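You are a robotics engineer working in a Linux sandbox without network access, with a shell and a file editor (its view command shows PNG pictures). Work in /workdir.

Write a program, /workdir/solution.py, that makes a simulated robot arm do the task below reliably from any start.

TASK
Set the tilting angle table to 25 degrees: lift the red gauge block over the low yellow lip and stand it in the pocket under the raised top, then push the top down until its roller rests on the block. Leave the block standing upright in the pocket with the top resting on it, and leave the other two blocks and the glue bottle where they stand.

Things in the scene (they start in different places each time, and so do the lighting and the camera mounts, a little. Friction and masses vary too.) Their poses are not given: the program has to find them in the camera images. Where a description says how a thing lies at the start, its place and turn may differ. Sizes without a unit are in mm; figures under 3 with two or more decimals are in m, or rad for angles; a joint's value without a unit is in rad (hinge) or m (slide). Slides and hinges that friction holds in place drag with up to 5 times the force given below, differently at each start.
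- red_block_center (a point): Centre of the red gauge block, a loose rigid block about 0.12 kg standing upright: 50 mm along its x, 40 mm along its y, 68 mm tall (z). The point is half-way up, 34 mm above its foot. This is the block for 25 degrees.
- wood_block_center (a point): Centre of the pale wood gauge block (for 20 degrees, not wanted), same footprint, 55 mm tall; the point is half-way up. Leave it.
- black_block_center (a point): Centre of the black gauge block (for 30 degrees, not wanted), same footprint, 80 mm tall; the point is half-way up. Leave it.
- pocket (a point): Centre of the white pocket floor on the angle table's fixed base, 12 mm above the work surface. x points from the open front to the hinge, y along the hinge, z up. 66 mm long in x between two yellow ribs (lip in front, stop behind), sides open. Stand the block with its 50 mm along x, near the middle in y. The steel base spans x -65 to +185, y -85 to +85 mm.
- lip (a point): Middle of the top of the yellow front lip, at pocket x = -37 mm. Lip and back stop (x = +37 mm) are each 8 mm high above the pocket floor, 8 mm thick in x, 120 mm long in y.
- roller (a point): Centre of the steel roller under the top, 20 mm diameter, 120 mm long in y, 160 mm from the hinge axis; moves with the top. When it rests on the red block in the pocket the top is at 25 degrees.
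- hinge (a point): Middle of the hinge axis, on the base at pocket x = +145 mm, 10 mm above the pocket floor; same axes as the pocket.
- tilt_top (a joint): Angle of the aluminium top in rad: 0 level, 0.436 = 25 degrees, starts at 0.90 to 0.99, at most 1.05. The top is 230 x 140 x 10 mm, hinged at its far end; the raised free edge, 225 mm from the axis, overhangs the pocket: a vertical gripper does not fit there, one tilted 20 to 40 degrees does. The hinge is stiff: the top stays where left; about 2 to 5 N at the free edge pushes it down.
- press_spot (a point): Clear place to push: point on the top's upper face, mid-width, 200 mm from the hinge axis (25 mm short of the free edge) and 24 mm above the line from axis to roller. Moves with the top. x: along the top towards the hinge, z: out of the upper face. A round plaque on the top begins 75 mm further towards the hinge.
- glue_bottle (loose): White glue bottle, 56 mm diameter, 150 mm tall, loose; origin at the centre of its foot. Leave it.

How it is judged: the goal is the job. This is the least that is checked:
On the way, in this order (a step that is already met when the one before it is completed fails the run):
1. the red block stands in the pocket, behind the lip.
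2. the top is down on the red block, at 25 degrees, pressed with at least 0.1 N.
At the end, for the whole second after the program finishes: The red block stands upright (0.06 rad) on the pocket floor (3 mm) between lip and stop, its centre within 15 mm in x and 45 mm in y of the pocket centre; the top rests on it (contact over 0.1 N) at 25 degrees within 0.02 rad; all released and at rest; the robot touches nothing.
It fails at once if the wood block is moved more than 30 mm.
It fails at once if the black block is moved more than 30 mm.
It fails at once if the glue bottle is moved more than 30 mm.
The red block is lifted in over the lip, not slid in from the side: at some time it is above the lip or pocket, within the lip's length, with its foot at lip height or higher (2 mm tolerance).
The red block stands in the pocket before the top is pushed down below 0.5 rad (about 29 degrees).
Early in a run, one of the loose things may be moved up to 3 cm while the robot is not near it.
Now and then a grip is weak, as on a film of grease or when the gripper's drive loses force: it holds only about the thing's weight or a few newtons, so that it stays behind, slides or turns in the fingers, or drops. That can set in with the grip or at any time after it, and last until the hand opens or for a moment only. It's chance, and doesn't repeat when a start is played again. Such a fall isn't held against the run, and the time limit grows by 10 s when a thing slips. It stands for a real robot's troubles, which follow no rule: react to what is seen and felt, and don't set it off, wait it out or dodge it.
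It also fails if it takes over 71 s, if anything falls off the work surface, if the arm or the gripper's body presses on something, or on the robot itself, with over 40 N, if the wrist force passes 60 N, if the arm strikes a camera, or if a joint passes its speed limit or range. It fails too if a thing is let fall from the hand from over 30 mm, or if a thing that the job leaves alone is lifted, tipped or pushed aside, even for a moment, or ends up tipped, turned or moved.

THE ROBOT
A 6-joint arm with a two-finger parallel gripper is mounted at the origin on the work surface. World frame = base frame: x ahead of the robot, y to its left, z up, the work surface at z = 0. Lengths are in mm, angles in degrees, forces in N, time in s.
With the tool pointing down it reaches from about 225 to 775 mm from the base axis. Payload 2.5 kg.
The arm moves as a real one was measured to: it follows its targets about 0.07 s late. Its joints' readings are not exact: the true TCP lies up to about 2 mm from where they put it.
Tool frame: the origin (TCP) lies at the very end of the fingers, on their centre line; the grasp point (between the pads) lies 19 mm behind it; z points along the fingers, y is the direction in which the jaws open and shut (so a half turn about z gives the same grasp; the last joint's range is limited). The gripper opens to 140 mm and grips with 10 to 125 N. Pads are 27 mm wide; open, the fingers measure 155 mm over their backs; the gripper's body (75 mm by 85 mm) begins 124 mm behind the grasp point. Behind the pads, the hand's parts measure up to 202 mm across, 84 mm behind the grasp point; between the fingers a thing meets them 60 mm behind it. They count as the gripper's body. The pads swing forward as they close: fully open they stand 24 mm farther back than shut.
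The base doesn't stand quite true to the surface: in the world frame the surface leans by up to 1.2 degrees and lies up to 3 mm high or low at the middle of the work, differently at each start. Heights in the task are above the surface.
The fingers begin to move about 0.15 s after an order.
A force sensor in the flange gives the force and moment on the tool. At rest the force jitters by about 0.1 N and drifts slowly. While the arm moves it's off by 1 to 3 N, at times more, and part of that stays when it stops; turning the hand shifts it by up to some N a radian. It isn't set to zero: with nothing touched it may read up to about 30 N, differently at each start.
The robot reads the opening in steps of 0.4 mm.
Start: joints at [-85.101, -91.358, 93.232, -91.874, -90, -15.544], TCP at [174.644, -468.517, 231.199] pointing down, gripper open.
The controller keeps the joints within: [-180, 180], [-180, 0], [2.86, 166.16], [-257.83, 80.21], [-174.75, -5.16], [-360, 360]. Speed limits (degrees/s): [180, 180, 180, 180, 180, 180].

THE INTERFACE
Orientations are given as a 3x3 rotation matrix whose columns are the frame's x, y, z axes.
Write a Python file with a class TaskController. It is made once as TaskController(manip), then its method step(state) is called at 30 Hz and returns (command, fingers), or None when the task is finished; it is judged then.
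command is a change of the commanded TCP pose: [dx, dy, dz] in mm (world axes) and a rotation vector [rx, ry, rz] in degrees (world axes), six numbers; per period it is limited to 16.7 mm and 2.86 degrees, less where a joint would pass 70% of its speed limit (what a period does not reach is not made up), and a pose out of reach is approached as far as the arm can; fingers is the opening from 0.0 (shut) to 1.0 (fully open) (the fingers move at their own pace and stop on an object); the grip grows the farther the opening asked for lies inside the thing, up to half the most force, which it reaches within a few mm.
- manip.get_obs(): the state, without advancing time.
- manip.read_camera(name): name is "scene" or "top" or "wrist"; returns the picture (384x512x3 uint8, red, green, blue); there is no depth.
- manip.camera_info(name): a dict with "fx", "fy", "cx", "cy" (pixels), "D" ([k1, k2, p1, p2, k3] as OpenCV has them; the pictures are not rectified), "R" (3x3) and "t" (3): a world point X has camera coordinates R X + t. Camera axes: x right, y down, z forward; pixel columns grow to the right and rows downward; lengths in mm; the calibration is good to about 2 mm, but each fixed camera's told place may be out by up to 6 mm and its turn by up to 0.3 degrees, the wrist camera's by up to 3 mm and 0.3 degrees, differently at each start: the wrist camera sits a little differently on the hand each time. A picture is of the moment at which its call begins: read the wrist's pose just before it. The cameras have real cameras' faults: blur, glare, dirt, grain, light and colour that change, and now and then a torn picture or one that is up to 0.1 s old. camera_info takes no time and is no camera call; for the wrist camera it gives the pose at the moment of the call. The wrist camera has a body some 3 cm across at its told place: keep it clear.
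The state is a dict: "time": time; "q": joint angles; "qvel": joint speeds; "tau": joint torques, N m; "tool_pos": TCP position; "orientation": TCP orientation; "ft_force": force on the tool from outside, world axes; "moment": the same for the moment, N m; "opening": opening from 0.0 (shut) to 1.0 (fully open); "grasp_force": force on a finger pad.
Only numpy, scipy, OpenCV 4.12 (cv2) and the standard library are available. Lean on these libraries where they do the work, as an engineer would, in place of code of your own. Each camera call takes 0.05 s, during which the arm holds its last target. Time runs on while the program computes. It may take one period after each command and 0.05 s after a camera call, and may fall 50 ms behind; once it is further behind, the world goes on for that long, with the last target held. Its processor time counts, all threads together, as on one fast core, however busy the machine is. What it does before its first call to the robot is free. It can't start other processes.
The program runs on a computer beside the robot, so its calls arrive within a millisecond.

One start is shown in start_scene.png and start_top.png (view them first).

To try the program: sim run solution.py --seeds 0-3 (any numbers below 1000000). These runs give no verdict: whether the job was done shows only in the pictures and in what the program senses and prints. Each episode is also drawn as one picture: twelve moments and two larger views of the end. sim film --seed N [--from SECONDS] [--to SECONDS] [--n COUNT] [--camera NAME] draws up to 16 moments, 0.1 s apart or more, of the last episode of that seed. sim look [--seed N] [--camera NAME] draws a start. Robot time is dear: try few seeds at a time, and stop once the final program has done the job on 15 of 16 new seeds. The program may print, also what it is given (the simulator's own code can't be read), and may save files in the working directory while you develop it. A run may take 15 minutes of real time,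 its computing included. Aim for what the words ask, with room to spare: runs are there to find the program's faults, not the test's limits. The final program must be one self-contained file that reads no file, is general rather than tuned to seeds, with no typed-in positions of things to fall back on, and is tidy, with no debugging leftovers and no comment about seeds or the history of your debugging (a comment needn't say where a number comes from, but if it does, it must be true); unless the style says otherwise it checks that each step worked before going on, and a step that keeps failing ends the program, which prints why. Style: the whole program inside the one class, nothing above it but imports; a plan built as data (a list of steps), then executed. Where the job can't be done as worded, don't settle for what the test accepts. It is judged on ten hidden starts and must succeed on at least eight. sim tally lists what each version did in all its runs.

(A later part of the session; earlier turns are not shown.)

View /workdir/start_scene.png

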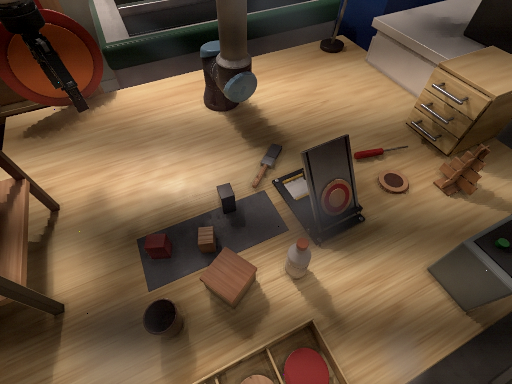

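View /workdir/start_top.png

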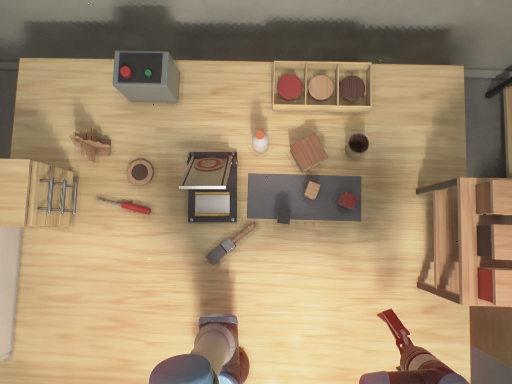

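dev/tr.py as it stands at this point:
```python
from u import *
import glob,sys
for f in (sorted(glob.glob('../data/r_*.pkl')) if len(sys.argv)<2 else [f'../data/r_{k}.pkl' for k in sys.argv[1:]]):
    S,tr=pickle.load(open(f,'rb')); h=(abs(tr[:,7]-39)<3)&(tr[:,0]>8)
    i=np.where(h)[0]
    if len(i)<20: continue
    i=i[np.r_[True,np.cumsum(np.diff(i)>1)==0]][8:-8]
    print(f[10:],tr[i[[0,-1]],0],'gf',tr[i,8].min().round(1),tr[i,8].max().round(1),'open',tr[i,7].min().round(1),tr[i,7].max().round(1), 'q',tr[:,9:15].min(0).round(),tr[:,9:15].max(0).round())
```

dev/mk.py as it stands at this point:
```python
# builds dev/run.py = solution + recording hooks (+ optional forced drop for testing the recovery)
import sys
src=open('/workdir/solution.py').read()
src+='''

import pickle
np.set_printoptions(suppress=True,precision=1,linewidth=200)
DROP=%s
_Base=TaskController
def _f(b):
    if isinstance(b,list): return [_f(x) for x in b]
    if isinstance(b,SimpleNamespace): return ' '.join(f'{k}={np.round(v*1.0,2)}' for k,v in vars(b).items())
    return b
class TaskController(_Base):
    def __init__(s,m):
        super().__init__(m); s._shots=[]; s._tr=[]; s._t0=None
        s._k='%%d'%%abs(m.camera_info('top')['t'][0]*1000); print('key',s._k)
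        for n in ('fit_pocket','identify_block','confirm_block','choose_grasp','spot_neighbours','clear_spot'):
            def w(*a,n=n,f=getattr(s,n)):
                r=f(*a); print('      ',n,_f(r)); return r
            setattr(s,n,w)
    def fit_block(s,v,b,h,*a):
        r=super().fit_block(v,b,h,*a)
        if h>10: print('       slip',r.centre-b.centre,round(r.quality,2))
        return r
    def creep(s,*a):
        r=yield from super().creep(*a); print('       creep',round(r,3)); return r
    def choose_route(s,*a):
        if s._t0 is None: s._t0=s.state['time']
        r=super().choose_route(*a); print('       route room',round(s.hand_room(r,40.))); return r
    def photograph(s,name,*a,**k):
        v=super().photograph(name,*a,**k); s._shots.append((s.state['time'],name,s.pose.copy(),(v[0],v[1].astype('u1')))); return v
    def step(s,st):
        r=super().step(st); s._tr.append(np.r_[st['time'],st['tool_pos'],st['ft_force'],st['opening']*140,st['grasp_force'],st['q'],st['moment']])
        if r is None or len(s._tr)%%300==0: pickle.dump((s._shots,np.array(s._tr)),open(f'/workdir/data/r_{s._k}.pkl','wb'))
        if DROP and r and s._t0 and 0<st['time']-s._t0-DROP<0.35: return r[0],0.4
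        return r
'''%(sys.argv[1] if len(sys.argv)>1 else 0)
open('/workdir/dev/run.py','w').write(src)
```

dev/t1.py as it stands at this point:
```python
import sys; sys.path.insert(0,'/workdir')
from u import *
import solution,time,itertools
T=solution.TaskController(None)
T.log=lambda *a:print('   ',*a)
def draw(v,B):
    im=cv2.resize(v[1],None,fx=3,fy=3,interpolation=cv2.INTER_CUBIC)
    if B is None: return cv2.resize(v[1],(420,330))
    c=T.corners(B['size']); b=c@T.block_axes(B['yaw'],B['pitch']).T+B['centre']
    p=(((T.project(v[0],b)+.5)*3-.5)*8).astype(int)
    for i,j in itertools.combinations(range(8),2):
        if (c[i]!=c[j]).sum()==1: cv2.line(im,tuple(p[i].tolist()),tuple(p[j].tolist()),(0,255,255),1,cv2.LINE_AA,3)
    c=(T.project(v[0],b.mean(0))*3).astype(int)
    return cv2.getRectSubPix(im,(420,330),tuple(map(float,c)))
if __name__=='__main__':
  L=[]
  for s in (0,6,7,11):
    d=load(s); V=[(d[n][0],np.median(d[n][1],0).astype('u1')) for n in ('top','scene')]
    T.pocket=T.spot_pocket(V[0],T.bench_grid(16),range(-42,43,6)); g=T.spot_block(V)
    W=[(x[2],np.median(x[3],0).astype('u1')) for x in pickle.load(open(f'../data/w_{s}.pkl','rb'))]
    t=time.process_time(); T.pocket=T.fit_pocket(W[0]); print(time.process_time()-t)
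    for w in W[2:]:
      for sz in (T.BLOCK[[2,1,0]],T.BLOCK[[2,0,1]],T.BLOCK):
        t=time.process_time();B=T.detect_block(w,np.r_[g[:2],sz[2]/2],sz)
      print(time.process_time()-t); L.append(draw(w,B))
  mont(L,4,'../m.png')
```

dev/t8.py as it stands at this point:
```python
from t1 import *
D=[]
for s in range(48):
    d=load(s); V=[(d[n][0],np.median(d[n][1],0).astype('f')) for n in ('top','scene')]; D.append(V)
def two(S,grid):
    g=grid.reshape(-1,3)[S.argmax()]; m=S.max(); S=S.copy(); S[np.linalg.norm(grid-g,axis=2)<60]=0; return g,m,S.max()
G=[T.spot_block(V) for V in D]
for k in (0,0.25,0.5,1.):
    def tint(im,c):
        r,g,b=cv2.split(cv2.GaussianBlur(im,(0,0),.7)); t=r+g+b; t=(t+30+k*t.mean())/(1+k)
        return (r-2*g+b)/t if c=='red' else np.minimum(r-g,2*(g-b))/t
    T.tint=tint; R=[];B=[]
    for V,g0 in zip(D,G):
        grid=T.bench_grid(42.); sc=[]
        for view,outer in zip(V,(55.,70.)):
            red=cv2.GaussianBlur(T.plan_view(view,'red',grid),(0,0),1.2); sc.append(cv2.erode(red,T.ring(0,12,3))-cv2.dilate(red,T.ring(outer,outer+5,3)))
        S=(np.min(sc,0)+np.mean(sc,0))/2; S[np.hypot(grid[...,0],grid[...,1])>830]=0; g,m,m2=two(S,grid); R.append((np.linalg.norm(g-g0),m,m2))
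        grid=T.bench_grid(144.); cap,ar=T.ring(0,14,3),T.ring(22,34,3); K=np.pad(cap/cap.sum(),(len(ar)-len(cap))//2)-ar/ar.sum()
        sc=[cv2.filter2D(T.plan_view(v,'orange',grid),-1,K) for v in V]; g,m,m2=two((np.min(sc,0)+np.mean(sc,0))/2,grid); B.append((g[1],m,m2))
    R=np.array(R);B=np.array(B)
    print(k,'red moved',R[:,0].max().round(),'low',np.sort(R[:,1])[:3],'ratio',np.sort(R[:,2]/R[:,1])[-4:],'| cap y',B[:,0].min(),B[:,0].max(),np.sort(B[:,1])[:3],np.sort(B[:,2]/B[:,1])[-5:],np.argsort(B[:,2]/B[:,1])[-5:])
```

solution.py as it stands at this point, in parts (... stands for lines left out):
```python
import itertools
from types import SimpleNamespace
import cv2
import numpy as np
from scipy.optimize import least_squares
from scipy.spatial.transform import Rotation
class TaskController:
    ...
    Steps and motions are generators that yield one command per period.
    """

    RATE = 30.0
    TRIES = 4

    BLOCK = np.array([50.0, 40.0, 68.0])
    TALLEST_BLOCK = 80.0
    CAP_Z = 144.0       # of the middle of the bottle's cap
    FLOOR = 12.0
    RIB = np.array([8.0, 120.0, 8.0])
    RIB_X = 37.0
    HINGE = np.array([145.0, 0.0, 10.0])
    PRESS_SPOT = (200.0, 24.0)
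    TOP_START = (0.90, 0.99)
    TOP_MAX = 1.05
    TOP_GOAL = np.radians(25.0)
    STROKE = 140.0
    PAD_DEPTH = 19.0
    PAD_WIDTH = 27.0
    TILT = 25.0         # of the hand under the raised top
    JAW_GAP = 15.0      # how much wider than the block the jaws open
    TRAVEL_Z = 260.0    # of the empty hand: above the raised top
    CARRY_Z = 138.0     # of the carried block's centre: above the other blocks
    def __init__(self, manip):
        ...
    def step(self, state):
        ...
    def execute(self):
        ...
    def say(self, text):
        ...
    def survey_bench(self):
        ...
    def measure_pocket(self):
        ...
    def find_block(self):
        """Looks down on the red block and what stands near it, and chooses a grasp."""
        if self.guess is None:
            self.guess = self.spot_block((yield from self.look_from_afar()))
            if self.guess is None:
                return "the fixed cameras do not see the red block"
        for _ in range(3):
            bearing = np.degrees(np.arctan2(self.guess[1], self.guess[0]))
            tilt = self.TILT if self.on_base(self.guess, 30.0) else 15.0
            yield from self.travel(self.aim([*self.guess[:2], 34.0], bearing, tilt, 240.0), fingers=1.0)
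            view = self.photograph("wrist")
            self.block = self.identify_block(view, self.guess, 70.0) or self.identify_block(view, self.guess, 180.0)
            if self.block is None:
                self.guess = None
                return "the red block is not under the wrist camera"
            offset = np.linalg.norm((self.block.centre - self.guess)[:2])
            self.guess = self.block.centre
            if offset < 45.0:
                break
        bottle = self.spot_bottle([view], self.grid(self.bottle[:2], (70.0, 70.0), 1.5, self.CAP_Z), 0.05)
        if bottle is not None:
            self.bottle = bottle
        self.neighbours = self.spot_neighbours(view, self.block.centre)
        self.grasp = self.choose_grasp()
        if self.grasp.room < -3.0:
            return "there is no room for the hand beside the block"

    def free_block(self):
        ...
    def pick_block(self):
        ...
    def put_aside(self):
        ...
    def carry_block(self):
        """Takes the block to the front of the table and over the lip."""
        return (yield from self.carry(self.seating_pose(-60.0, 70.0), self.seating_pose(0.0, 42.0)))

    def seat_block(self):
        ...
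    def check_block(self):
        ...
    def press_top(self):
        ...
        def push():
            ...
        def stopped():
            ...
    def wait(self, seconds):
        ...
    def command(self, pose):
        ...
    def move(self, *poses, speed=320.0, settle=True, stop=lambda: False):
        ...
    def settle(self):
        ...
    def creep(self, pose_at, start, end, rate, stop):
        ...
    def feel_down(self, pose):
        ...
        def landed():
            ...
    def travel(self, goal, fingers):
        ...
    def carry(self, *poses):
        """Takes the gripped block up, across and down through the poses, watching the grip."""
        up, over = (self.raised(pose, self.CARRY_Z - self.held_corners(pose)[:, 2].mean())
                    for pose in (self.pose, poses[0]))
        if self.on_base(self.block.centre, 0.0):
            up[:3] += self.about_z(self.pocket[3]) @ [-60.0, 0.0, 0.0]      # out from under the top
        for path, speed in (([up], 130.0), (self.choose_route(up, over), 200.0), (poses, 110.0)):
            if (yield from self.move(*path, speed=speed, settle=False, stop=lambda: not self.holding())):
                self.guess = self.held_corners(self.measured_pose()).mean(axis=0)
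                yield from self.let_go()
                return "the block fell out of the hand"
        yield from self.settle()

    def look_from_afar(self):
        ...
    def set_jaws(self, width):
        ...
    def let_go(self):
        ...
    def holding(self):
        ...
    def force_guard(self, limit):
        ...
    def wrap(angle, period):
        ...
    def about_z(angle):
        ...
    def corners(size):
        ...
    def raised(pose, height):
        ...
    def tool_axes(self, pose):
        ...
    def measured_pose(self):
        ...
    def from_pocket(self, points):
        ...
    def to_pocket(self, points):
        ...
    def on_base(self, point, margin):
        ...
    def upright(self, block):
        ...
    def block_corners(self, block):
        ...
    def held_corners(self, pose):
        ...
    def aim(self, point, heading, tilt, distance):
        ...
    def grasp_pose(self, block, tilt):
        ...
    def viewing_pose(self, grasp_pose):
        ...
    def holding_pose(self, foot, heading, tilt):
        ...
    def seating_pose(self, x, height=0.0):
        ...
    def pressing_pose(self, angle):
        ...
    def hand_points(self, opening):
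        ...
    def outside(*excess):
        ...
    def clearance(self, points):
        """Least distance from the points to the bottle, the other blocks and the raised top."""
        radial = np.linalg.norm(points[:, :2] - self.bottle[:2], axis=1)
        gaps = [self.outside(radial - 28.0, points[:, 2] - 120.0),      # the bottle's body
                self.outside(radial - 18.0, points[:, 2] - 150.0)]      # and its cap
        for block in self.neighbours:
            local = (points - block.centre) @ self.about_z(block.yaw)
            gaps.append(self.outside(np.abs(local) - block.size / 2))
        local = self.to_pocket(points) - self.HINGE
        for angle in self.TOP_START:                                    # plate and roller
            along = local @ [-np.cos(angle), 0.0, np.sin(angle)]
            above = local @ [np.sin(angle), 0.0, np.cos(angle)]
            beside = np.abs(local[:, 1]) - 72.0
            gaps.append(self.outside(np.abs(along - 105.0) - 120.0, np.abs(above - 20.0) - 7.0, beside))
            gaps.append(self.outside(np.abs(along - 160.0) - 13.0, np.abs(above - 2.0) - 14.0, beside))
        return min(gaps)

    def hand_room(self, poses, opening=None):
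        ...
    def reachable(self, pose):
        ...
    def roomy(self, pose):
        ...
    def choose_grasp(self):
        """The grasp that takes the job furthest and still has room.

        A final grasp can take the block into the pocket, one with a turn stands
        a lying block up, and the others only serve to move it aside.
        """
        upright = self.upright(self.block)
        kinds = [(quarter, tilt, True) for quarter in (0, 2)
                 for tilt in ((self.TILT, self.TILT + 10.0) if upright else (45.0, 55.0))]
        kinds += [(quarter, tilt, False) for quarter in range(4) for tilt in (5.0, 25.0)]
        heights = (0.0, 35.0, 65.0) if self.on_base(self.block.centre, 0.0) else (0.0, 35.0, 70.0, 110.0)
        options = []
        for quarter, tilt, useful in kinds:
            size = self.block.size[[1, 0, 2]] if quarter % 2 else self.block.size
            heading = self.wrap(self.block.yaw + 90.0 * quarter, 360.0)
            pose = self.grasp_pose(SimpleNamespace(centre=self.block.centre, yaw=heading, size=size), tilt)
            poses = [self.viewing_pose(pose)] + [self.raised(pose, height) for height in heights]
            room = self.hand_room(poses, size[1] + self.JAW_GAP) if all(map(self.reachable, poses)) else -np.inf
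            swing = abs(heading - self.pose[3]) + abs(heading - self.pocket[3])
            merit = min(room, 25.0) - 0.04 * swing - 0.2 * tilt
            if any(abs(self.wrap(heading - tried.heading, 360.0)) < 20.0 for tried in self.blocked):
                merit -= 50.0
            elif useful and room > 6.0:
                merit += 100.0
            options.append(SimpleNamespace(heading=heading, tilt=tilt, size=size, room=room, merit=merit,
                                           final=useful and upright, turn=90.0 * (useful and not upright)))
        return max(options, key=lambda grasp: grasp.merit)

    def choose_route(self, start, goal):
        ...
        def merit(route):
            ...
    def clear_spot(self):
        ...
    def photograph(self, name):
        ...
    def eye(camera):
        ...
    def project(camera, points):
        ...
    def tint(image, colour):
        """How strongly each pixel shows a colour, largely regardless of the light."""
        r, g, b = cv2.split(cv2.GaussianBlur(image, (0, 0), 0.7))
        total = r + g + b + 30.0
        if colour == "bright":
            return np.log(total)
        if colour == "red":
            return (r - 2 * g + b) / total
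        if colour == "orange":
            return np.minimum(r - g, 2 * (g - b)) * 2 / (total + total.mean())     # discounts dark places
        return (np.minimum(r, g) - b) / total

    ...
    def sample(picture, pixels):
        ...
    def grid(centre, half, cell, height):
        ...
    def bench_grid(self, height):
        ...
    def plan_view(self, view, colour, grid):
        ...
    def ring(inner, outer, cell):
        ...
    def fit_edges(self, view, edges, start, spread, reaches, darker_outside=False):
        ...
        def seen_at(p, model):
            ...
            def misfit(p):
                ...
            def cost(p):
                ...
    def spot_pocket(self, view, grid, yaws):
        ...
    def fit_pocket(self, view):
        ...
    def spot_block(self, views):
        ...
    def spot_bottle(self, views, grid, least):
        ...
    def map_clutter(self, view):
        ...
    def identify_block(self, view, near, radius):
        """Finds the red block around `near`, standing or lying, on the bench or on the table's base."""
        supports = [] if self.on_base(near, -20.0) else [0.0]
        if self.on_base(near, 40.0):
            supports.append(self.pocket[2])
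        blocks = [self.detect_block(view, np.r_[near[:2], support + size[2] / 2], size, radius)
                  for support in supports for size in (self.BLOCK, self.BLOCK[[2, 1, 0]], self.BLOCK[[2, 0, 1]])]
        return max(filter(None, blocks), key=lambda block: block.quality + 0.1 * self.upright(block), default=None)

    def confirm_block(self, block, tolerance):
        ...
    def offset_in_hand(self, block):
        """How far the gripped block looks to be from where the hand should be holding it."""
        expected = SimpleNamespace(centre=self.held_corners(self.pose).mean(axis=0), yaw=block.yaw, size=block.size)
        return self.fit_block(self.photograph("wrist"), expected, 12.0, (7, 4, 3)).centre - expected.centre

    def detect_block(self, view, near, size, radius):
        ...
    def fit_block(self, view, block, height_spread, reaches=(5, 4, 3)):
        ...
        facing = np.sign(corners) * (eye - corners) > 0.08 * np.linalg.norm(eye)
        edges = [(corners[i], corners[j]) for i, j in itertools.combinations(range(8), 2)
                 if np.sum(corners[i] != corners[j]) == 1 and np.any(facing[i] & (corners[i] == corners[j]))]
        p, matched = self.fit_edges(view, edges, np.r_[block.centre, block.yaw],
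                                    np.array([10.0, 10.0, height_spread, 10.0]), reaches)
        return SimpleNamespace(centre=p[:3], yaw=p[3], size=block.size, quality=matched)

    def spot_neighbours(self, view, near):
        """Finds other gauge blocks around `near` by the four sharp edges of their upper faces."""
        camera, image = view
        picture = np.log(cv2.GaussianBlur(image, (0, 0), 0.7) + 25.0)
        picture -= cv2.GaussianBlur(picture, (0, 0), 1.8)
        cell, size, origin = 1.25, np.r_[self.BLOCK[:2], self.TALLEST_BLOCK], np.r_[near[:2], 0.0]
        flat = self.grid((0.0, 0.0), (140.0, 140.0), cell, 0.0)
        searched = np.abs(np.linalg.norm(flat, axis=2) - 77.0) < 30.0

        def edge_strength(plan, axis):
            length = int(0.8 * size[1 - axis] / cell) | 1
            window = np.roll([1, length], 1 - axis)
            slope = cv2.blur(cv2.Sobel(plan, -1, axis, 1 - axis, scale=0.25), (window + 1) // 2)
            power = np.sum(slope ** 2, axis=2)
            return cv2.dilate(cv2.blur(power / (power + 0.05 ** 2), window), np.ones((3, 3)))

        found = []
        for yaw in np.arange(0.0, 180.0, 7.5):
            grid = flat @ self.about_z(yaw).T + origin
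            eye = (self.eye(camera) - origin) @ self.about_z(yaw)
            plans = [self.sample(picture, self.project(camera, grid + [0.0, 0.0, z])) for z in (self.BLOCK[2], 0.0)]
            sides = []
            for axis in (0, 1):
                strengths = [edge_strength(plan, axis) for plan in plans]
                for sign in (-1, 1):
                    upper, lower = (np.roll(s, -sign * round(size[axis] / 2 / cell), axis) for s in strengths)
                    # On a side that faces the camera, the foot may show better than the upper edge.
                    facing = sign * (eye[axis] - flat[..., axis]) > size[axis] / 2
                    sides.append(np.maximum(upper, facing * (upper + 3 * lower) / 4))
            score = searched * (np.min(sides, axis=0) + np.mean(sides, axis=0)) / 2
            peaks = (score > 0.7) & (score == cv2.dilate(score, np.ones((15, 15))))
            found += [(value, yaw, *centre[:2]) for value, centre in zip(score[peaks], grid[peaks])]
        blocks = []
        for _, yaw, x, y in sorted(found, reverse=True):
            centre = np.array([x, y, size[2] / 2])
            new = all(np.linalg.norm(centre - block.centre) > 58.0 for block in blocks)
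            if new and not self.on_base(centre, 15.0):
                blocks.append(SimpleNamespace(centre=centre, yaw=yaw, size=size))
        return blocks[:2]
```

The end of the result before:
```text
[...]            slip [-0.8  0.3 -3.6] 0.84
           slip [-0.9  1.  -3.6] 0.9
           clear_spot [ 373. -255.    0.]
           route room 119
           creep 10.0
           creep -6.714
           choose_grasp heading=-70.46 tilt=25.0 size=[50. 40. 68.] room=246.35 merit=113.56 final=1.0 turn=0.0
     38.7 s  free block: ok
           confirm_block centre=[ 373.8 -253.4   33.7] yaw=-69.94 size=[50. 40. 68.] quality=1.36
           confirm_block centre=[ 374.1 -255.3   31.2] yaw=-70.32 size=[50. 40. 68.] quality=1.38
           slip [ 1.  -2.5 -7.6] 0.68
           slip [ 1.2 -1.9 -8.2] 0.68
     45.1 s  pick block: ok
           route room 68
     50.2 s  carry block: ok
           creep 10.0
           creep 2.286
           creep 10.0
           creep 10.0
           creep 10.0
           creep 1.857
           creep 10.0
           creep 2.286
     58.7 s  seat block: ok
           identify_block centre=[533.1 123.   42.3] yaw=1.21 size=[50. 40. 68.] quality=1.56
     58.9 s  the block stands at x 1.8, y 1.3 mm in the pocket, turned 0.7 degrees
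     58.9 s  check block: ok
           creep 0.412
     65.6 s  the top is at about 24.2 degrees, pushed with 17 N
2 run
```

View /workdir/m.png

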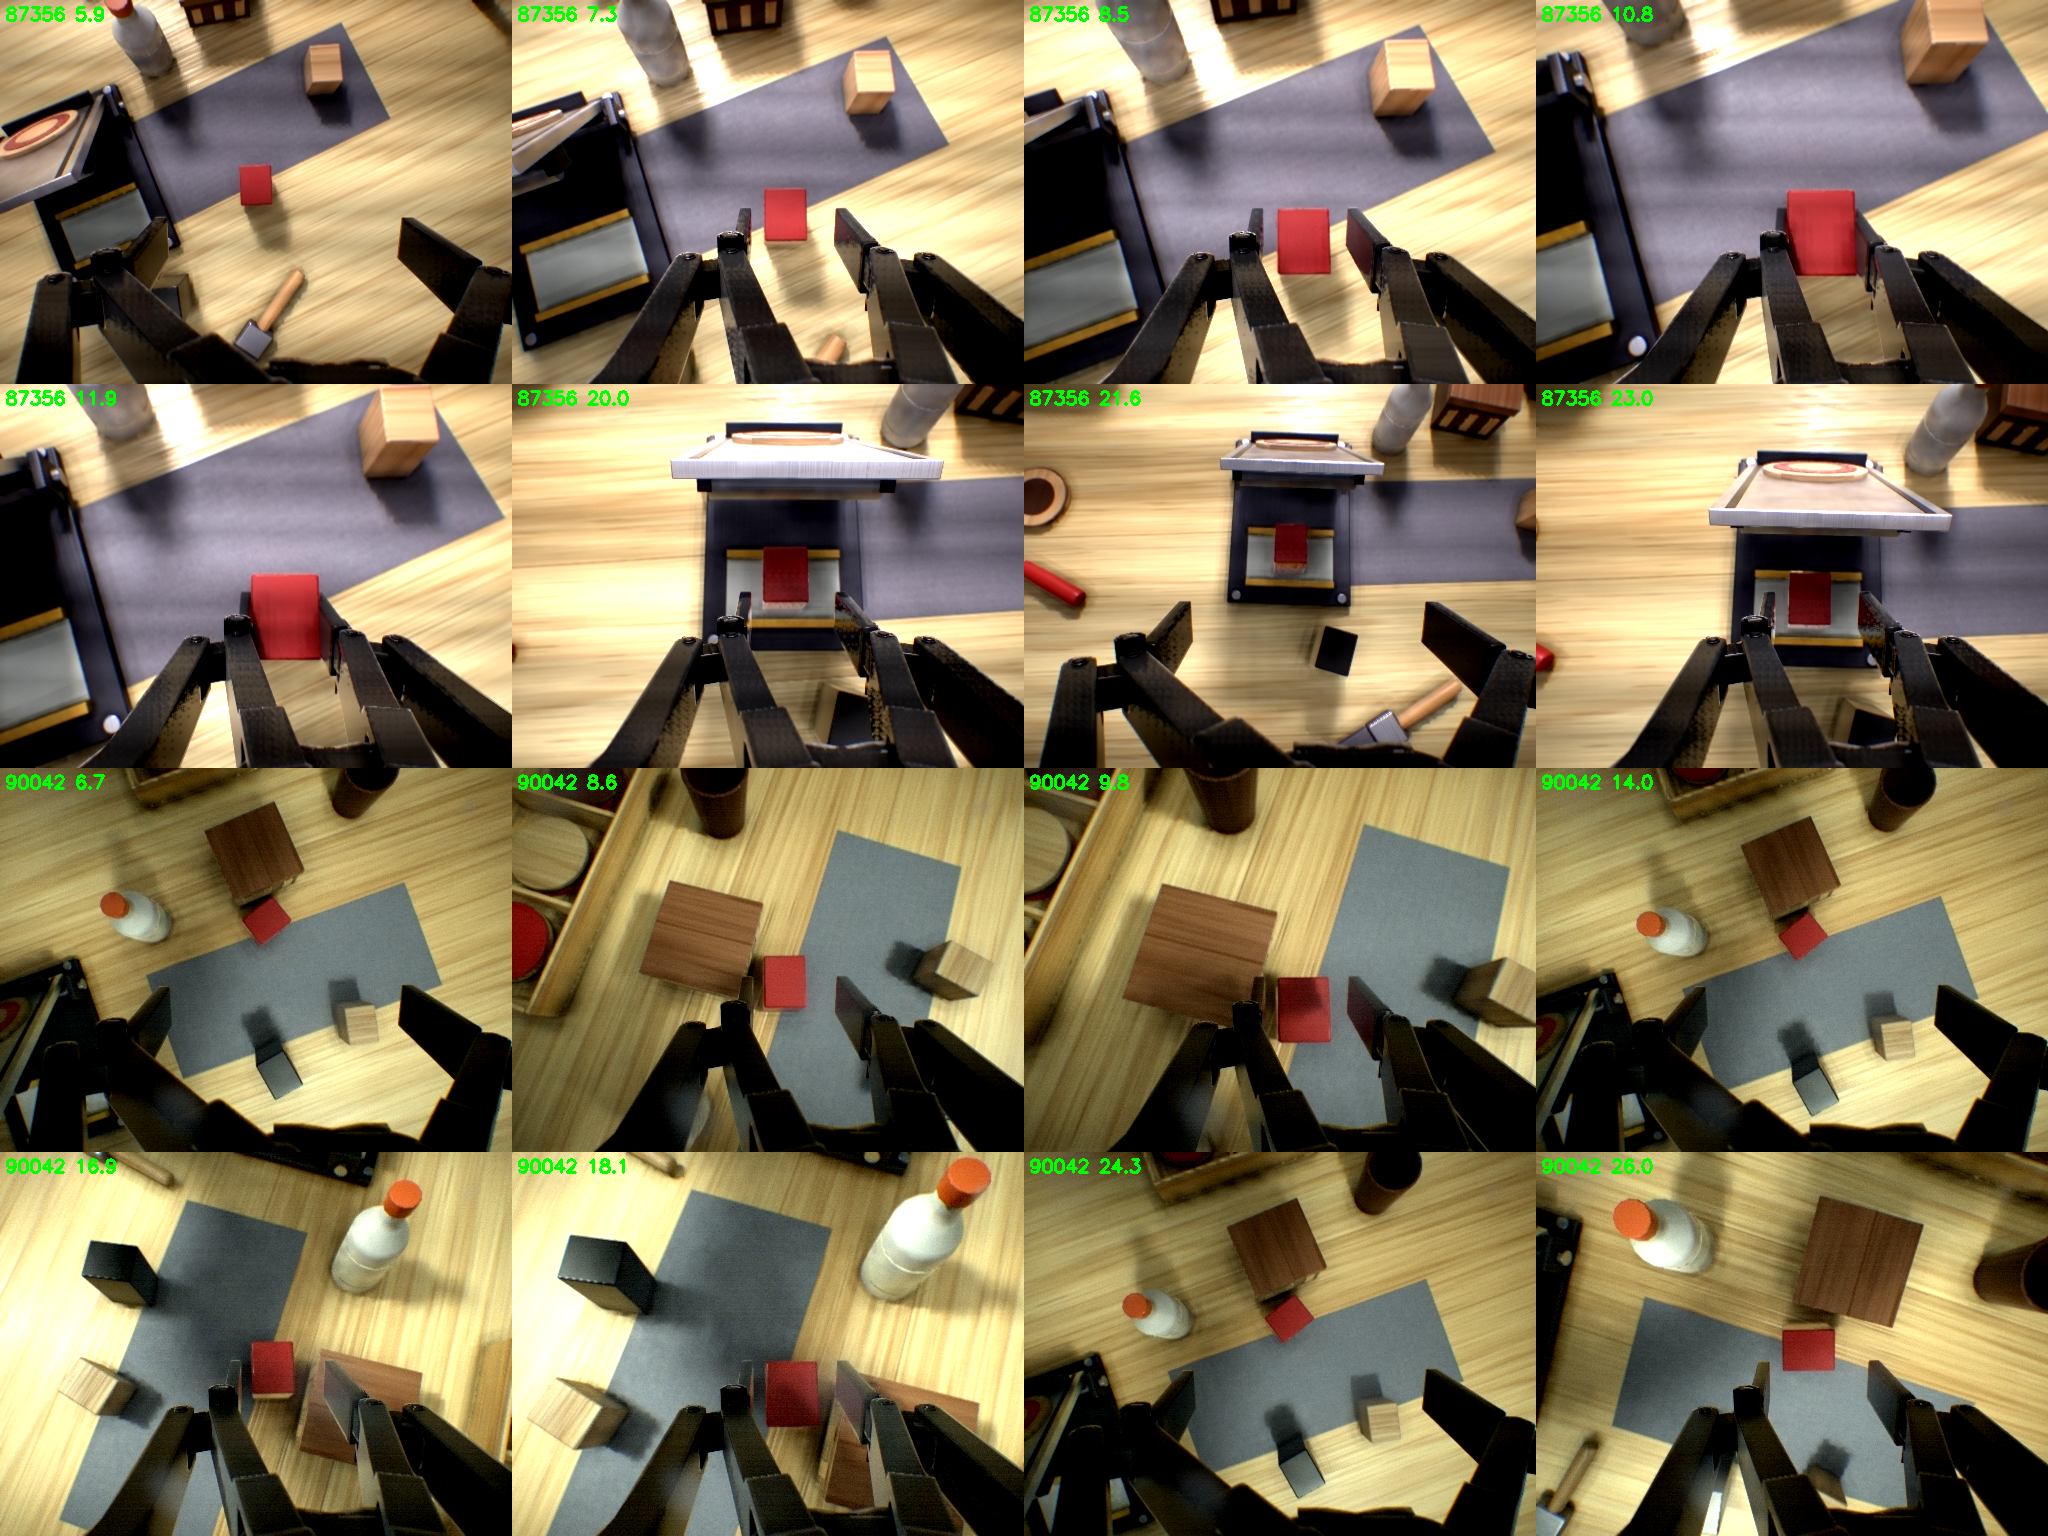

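```bash
cd /workdir; python3 - <<'E'
s=open('solution.py').read()
def rep(a,b):
    global s
    assert s.count(a)==1,(s.count(a),a); s=s.replace(a,b)
rep("return (r - 2 * g + b) / total","return np.minimum(r - 2 * g + b, r - b) / total")
rep("self.seating_pose(-60.0, 70.0)","self.seating_pose(-35.0, 85.0)")
rep("@ [-60.0, 0.0, 0.0]","@ [-35.0, 0.0, 0.0]")
rep("heading - tried.heading, 360.0)","heading - tried.heading, 180.0)")
rep("""        return self.fit_block(self.photograph("wrist"), expected, 12.0, (7, 4, 3)).centre - expected.centre
""","""        camera, image = self.photograph("wrist")
        red = cv2.merge([400.0 * np.clip(self.tint(image, "red"), 0.0, 0.2)] * 3)
        return self.fit_block((camera, red), expected, 12.0, (7, 4, 3)).centre - expected.centre
""")
rep("    TALLEST_BLOCK = 80.0\n","""    OTHER_BLOCK = np.array([50.0, 40.0, 80.0])      # the taller of the two
    WOODEN_BOX = np.array([94.0, 94.0, 82.0])       # clutter that may stand next to the blocks
""")
rep("""        self.neighbours = self.spot_neighbours(view, self.block.centre)
""","""        self.neighbours = (self.spot_boxes(view, self.block.centre, self.OTHER_BLOCK, self.BLOCK[2], 2)
                           + self.spot_boxes(view, self.block.centre, self.WOODEN_BOX, self.WOODEN_BOX[2], 1))
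""")
rep('''    def spot_neighbours(self, view, near):
        """Finds other gauge blocks around `near` by the four sharp edges of their upper faces."""
''','''    def spot_boxes(self, view, near, size, height, most):
        """Finds up to `most` boxes beside `near` by the four sharp edges of an upper face at about `height`."""
''')
rep("""        cell, size, origin = 1.25, np.r_[self.BLOCK[:2], self.TALLEST_BLOCK], np.r_[near[:2], 0.0]
        flat = self.grid((0.0, 0.0), (140.0, 140.0), cell, 0.0)
        searched = np.abs(np.linalg.norm(flat, axis=2) - 77.0) < 30.0
""","""        cell, origin = size[1] / 32, np.r_[near[:2], 0.0]
        flat = self.grid((0.0, 0.0), (92.0 + size[0],) * 2, cell, 0.0)
        searched = np.abs(np.linalg.norm(flat, axis=2) - size[1] / 2 - 55.0) < 32.0
""")
rep("for z in (self.BLOCK[2], 0.0)]","for z in (height, 0.0)]")
rep("return blocks[:2]","return blocks[:most]")
rep("the bottle, the other blocks and the raised top","the bottle, the block's neighbours and the raised top")
open('solution.py','w').write(s)
E
sed -i "s/'spot_neighbours'/'spot_boxes'/" dev/mk.py
cd dev; cat > t10.py <<'E'
from t1 import *
import glob,re
src=open('../solution.py').read().replace('score > 0.7','score > 0.4').replace('for _, yaw, x, y in sorted','for q, yaw, x, y in sorted').replace('yaw=yaw, size=size))\n        return blocks','yaw=yaw, size=size,q=q))\n        return blocks')
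ns={}; exec(src,ns); T=ns['TaskController'].__new__(ns['TaskController'])
L=[]
for f in sorted(glob.glob('../data/r_*.pkl')):
    S,tr=pickle.load(open(f,'rb')); V=[(s[3][0],s[3][1].astype('f')) for s in S]
    T.pocket=T.spot_pocket(V[0],T.bench_grid(12),range(-42,43,6)); T.pocket=T.fit_pocket(V[2])
    for i in [3]+([9] if '109665' in f else []):
        g=S[i][2][:3]+T.tool_axes(S[i][2])[:,2]*240; B=T.identify_block(V[i],g,70)
        t=time.process_time(); N=T.spot_boxes(V[i],B.centre,T.OTHER_BLOCK,68,2); t1=time.process_time(); M=T.spot_boxes(V[i],B.centre,T.WOODEN_BOX,82,1)
        im=S[i][3][1].copy()
        for b in N+M:
            p=T.project(V[i][0],T.block_corners(b)[[1,3,7,5]]); cv2.polylines(im,[p.round().astype('i4')],True,(0,255,255) if b.q>.7 else (0,0,255),1); cv2.putText(im,'%.2f'%b.q,tuple(p.mean(0).astype(int)-[18,0]),0,.5,(0,255,0),2)
        L.append(im[20:300,120:420])
print(t1-t,time.process_time()-t1)
mont(L,6,'../m.png')
E
sed -i 's/^T=solution.TaskController(None)/T=solution.TaskController.__new__(solution.TaskController)/' t1.py; python3 t10.py
cat > t11.py <<'E'
from t1 import *
import glob
from types import SimpleNamespace as N
for f in sorted(glob.glob('../data/r_*.pkl')):
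    S,_=pickle.load(open(f,'rb')); V=[(s[3][0],s[3][1].astype('f')) for s in S]
    T.pocket=T.spot_pocket(V[0],T.bench_grid(12),range(-42,43,6)); T.pocket=T.fit_pocket(V[2]); o=[]
    for i,(a,b) in enumerate(zip(S,S[1:])):
        d=b[2]-a[2]
        if abs(d[2]-18)<.1 and abs(d).sum()<18.2 and a[2][4] in(25,35) and a[2][2]>27:
            p=a[2]; c=p[:3]-19*T.tool_axes(p)[:,2]-[0,0,17]; B=N(centre=c,yaw=p[3],size=T.BLOCK); T.held=(T.block_corners(B)-p[:3])@T.tool_axes(p); r=[]
            for j in (i,i+1): T.pose=S[j][2]; T.photograph=lambda n:V[j]; r.append(T.offset_in_hand(B))
            o.append((r[1]-r[0]).round(1))
    q=[]
    for i,s in enumerate(S):
        if s[1]=='wrist' and i>4 and s[2][4] in (25,35) and abs(s[2][3]-T.pocket[3])<12:
            tp=T.to_pocket(s[2][:3])
            if np.hypot(*tp[:2])<130 and tp[2]>110:
                R=[T.detect_block(V[i],T.pocket[:3]+[0,0,z[2]/2],z,40) for z in (T.BLOCK,T.BLOCK[[2,1,0]],T.BLOCK[[2,0,1]])]
                if R[0]: q.append('%.2f/%.2f x%.0f'%(R[0].quality,max([r.quality if r else 0 for r in R[1:]]),T.to_pocket(R[0].centre)[0]))
                else: q.append('None')
    print(f[10:16],*o,q)
E
python3 t11.py; sed -i 's/^for k in (0,0.25,0.5,1.):/for k in (0,):/; s/^    T.tint=tint; /    /' t8.py; python3 t8.py
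```

View /workdir/m.png

```text
0.2660202279999986 0.07475661600000194
103214 [-0.3  0.3 -0.5] ['1.39/1.16 x3']
108916 ['1.54/1.29 x-3']
109665 [-0.2  0.1 -1.6] [-0.2  0.3 -0.9] []
111272 [ 0.   0.2 -0.2] ['1.47/1.08 x3']
111724 ['1.62/1.25 x-1']
115029 ['1.49/1.16 x-1']
116769 [-0.4 -0.   0.4] ['1.33/0.00 x1']
118696 ['1.09/1.00 x-1']
123293 [-0.2 -0.  -0.5] ['1.56/1.13 x1']
123700 [-0.   0.2 -2. ] ['1.29/1.22 x-1']
133002 [ 0.3  0.2 -1.4] ['1.45/1.23 x1']
133156 [ -0.5  -0.4 -16.5] [-0.1  0.1 -0.7] [-0.2 -0.1 -2.3] [-0.3 -0.1 -2.4] ['1.41/1.15 x-7', '1.48/1.11 x-7', '1.56/1.17 x1']
141327 ['1.34/1.13 x-1']
146831 [-0.3  0.1 -0.9] ['1.48/1.27 x-0']
82554. [-0.3  0.3 -0.4] ['1.48/1.14 x-1']
87356. [-0.2  0.3 -1.4] [-0.4  0.1  2.7] [-0.2  0.3  3.9] [-0.3  0.2  3.2] ['1.49/1.27 x1', '1.54/1.32 x0', '1.63/1.23 x1', '1.55/1.21 x-1', '1.65/1.47 x-2', '1.54/1.31 x-2', '1.49/1.42 x-2', '1.64/1.36 x-1', '1.48/1.45 x-2', '1.59/1.18 x-1', '1.56/1.38 x-2', '1.42/1.18 x-1', '1.59/1.44 x-2', '1.58/1.42 x-2']
89872. [-0.3  0.  -0.5] ['1.49/0.93 x0']
90042. [-0.2  0.4 -0.9] ['1.56/1.17 x2']
95673. [-0.1  0.3 -1.3] [-0.4  0.  -0.8] ['1.45/1.21 x-0']
97992. [-0.1  0.1 -1.1] ['1.53/1.14 x-1']
99186. [-0.2  0.2 -0.1] [-0.5  0.  -0.2] ['1.52/1.22 x0']
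0 red moved 0.0 low [0.07 0.11 0.11] ratio [0.38 0.48 0.48 0.56] | cap y -222.0 -69.0 [0.05 0.07 0.08] [0.41 0.43 0.48 0.49 0.61] [36  7 41 23 21]
```

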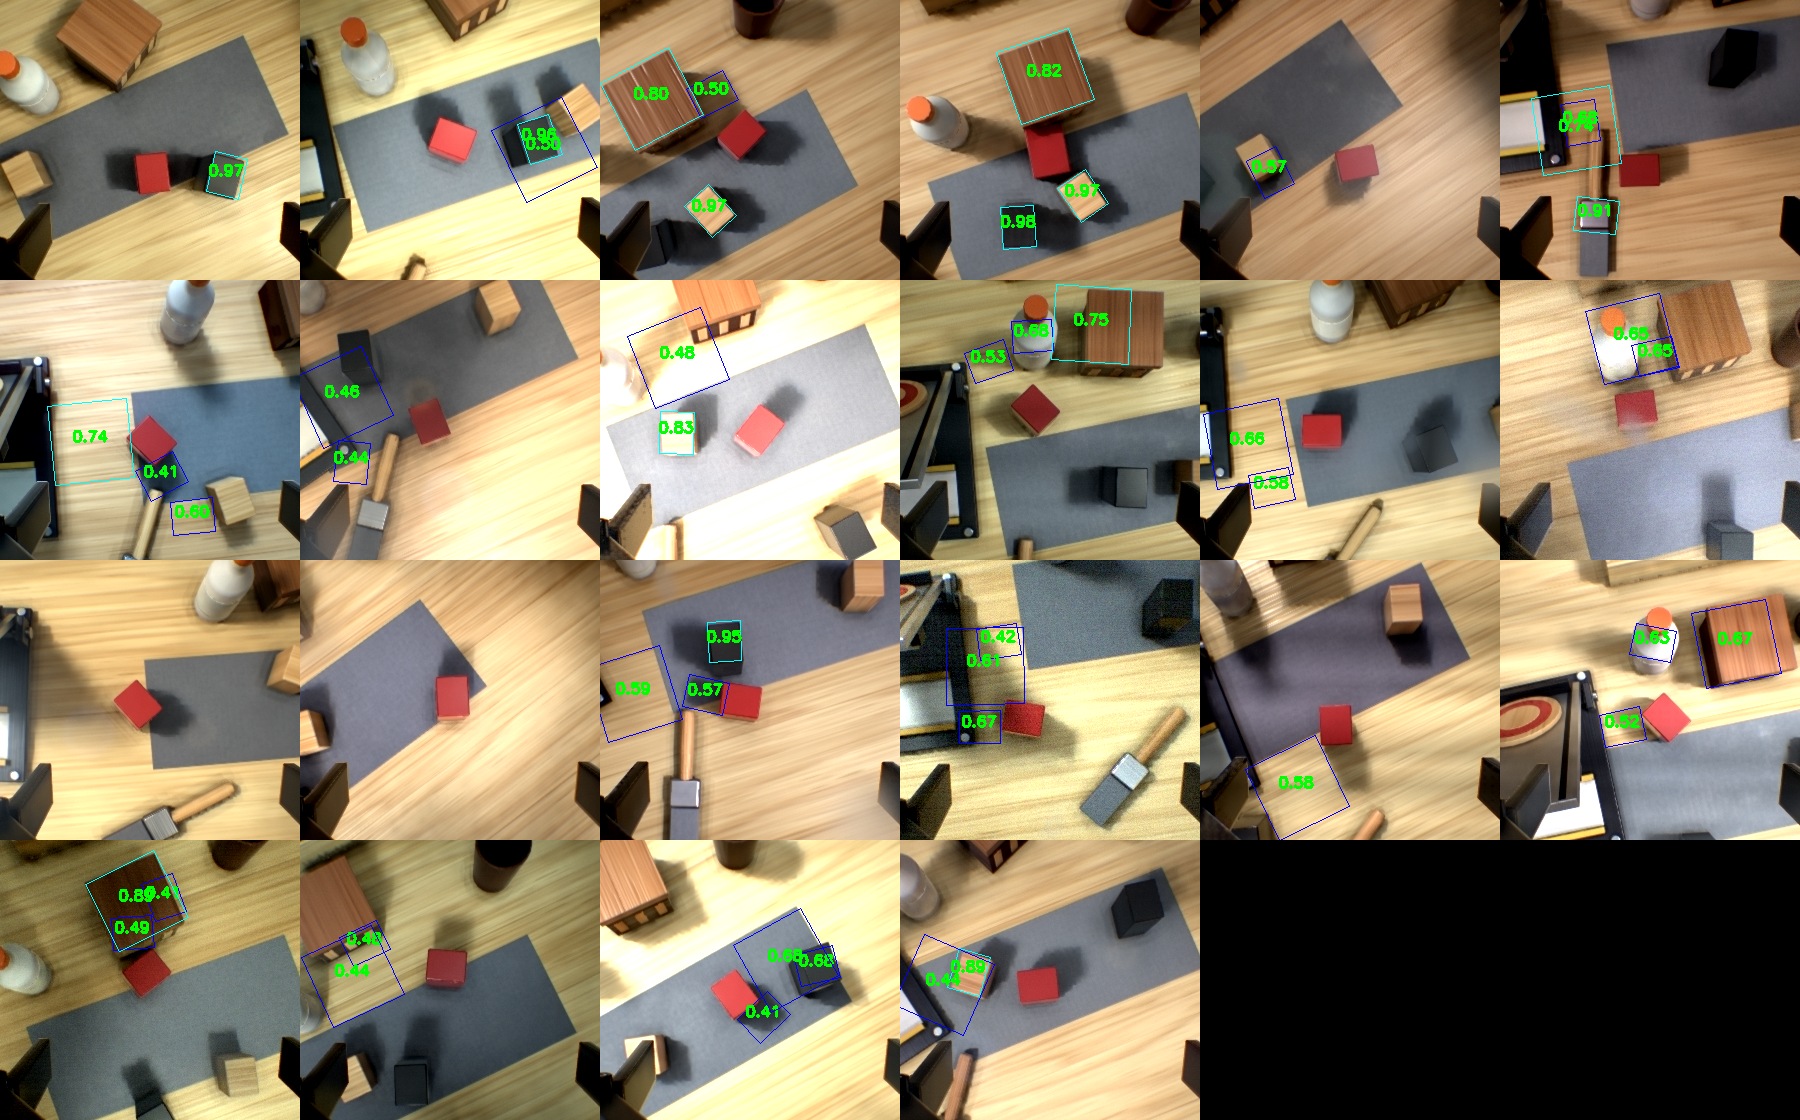

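```bash
cd /workdir; python3 - <<'E'
s=open('solution.py').read()
def rep(a,b):
    global s
    assert s.count(a)==1,(s.count(a),a); s=s.replace(a,b)
rep("[94.0, 94.0, 82.0]","[96.0, 96.0, 82.0]")
rep("0.1 * self.upright","0.2 * self.upright")
rep("""        self.neighbours = (self.spot_boxes(view, self.block.centre, self.OTHER_BLOCK, self.BLOCK[2], 2)
                           + self.spot_boxes(view, self.block.centre, self.WOODEN_BOX, self.WOODEN_BOX[2], 1))
""","""        self.neighbours = self.spot_neighbours(view, self.block.centre)
""")
rep("""        if colour == "orange":""","""        if colour == "brown":
            return (r - g) / total
        if colour == "orange":""")
rep('''    def spot_boxes(self, view, near, size, height, most):
        """Finds up to `most` boxes beside `near` by the four sharp edges of an upper face at about `height`."""
''','''    def spot_neighbours(self, view, near):
        """The other gauge blocks and the wooden box, where they stand beside `near`."""
        neighbours = self.spot_boxes(view, near, self.OTHER_BLOCK, self.BLOCK[2])[:2]
        brown = self.tint(view[1], "brown")
        for box in self.spot_boxes(view, near, self.WOODEN_BOX, self.WOODEN_BOX[2]):
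            lid = self.sample(brown, self.project(view[0], self.grid(box.centre[:2], (30.0, 30.0), 3.0, box.size[2])))
            if np.median(lid) > np.percentile(brown, 75) + 0.02:
                return neighbours + [box]
        return neighbours

    def spot_boxes(self, view, near, size, height):
        """Finds boxes beside `near`, best first, by the four sharp edges of an upper face at about `height`."""
''')
rep("return blocks[:most]","return blocks")
open('solution.py','w').write(s)
E
sed -i "s/'spot_boxes'/'spot_neighbours'/" dev/mk.py
cd dev; cat > t12.py <<'E'
from t1 import *
import glob
for f in sorted(glob.glob('../data/r_*.pkl')):
    S,tr=pickle.load(open(f,'rb')); V=[(s[3][0],s[3][1].astype('f')) for s in S]
    T.pocket=T.spot_pocket(V[0],T.bench_grid(12),range(-42,43,6)); T.pocket=T.fit_pocket(V[2])
    for i in [3]+([9] if f[10:16] in('109665','99186.','95673.') else []):
        g=S[i][2][:3]+T.tool_axes(S[i][2])[:,2]*240; B=T.identify_block(V[i],g,70) or T.identify_block(V[i],g,180); br=T.tint(V[i][1],'brown')
        print(f[10:16],i,B.size,[round(r.quality,2) if r else 0 for r in [T.detect_block(V[i],np.r_[B.centre[:2],z[2]/2],z,40) for z in (T.BLOCK,T.BLOCK[[2,1,0]],T.BLOCK[[2,0,1]])]].__repr__().replace('np.float64',''),np.array([np.median(T.sample(br,T.project(V[i][0],T.grid(b.centre[:2],(30,30),3.,82.))))-np.percentile(br,75) for b in T.spot_boxes(V[i],B.centre,T.WOODEN_BOX,82)])*100)
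E
python3 t12.py; cd ..; awk 'length>120' solution.py; python3 dev/mk.py; sim run dev/run.py --seeds 205,206 2>&1 | cut -c1-190 | grep -v -E "survey|measure|press top|drawn"
```

```text
103214 3 [50. 40. 68.] [(1.58), (1.26), (1.13)] []
108916 3 [50. 40. 68.] [(1.54), (1.19), (1.14)] []
109665 3 [50. 40. 68.] [(1.64), (1.33), (1.06)] [5.52]
109665 9 [68. 50. 40.] [(1.42), (1.35), (1.95)] [7.51]
111272 3 [50. 40. 68.] [(1.51), (1.14), 0] []
111724 3 [50. 40. 68.] [(1.55), (1.32), (1.01)] [0.73]
115029 3 [50. 40. 68.] [(1.45), (1.12), 0] []
116769 3 [50. 40. 68.] [(1.58), (1.09), 0] []
118696 3 [50. 40. 68.] [(1.58), (1.32), (0.83)] []
123293 3 [50. 40. 68.] [(1.58), (1.2), 0] []
123700 3 [50. 40. 68.] [(1.69), (1.11), (1.05)] [0.26]
133002 3 [50. 40. 68.] [(1.42), (1.14), 0] []
133156 3 [50. 40. 68.] [(1.63), (1.31), (1.01)] []
141327 3 [50. 40. 68.] [(1.67), (1.17), (1.03)] []
146831 3 [50. 40. 68.] [(1.56), (1.18), (1.21)] []
82554. 3 [50. 40. 68.] [(1.57), (1.28), 0] []
87356. 3 [50. 40. 68.] [(1.63), (1.24), (1.05)] []
89872. 3 [50. 40. 68.] [(1.53), (1.14), 0] [9.76]
90042. 3 [50. 40. 68.] [(1.64), (1.22), (1.02)] [16.69 -1.3 ]
95673. 3 [50. 40. 68.] [(1.57), (1.17), (1.15)] []
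seed 205: ran (29.49 s, 1.21 s of it while the program computed)
  peaks (forces smoothed over 0.04 s; joint_speed as a share of its limit): {'wrist_N': 16.46, 'joint_speed': 0.55}
  printed:
    key 87356
           fit_pocket [540.1 -14.4  14.8  -3.6]
           identify_block centre=[ 497.1 -225.7   33.6] yaw=156.24 size=[50. 40. 68.] quality=1.63
           spot_neighbours []
           choose_grasp heading=-23.76 tilt=25.0 size=[50. 40. 68.] room=88.21 merit=119.1 final=1.0 turn=0.0
      5.9 s  find block: ok
      5.9 s  free block: ok
           confirm_block centre=[ 497.2 -225.3   33.1] yaw=-23.88 size=[50. 40. 68.] quality=1.66
           confirm_block centre=[ 497.6 -225.6   31.7] yaw=-23.82 size=[50. 40. 68.] quality=1.65
           slip [1.4 0.9 2.5] 0.64
           slip [1.3 1.2 1.5] 0.75
     12.1 s  pick block: ok
           route room 38
     16.1 s  carry block: ok
           creep 10.0
           creep -3.286
     19.7 s  seat block: ok
           identify_block centre=[540.8 -12.3  47.8] yaw=-3.89 size=[50. 40. 68.] quality=1.5
     19.9 s  the block stands at x 0.5, y 2.1 mm in the pocket, turned -0.3 degrees
     19.9 s  check block: ok
           creep 0.413
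     26.6 s  the top is at about 24.3 degrees, pushed with 16 N
     28.2 s  done: the top rests on the red block
seed 206: ran (50.68 s, 1.09 s of it while the program computed)
  peaks (forces smoothed over 0.04 s; joint_speed as a share of its limit): {'wrist_N': 21.25, 'joint_speed': 0.56}
  printed:
    key 90042
           fit_pocket [531.4 121.7  10.4   0.5]
           identify_block centre=[ 666.7 -233.1   33.6] yaw=108.49 size=[50. 40. 68.] quality=1.66
           spot_neighbours ['centre=[ 754.  -244.8   41. ] yaw=7.5 size=[96. 96. 82.]']
           choose_grasp heading=18.49 tilt=5.0 size=[40. 50. 68.] room=14.55 merit=11.31 final=0.0 turn=0.0
      6.7 s  find block: ok
           confirm_block centre=[ 667.4 -233.2   32. ] yaw=18.16 size=[40. 50. 68.] quality=1.52
           confirm_block centre=[ 667.2 -233.1   30.6] yaw=19.37 size=[40. 50. 68.] quality=1.43
           slip [-1.   0.7 -6.1] 0.36
           slip [-1.3  0.9 -6.5] 0.32
           clear_spot [ 373. -255.    0.]
           route room 69
           creep 10.0
           creep -7.143
           choose_grasp heading=-71.84 tilt=25.0 size=[50. 40. 68.] room=244.07 merit=113.51 final=1.0 turn=0.0
     21.2 s  free block: ok
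           confirm_block centre=[ 373.8 -253.5   33.6] yaw=-70.96 size=[50. 40. 68.] quality=1.35
           confirm_block centre=[ 374.1 -255.4   31.3] yaw=-71.91 size=[50. 40. 68.] quality=1.42
           slip [  1.5  -2.6 -10.8] 0.74
           slip [  1.1  -2.2 -11.3] 0.76
     27.6 s  pick block: ok
           route room 43
     32.5 s  carry block: ok
           creep 10.0
           creep 2.286
           creep 10.0
           creep 10.0
           creep 10.0
           creep 2.286
           creep 10.0
           creep 2.286
     40.9 s  seat block: ok
           identify_block centre=[533.1 122.9  42.4] yaw=0.95 size=[50. 40. 68.] quality=1.57
     41.1 s  the block stands at x 1.7, y 1.2 mm in the pocket, turned 0.5 degrees
     41.1 s  check block: ok
           creep 0.413
     47.7 s  the top is at about 24.3 degrees, pushed with 15 N
     49.4 s  done: the top rests on the red block
2 run
Traceback (most recent call last):
  File "/workdir/dev/t12.py", line 8, in <module>
    print(f[10:16],i,B.size,[round(r.quality,2) if r else 0 for r in [T.detect_block(V[i],np.r_[B.centre[:2],z[2]/2],z,40) for z in (T.BLOCK,T.BLOCK[[2,1,0]],T.BLOCK[[2,0,1]])]].__repr__().replace('np.float64',''),np.array([np.median(T.sample(br,T.project(V[i][0],T.grid(b.centre[:2],(30,30),3.,82.))))-np.percentile(br,75) for b in T.spot_boxes(V[i],B.centre,T.WOODEN_BOX,82)])*100)
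                     ^^^^^^
AttributeError: 'NoneType' object has no attribute 'size'
```

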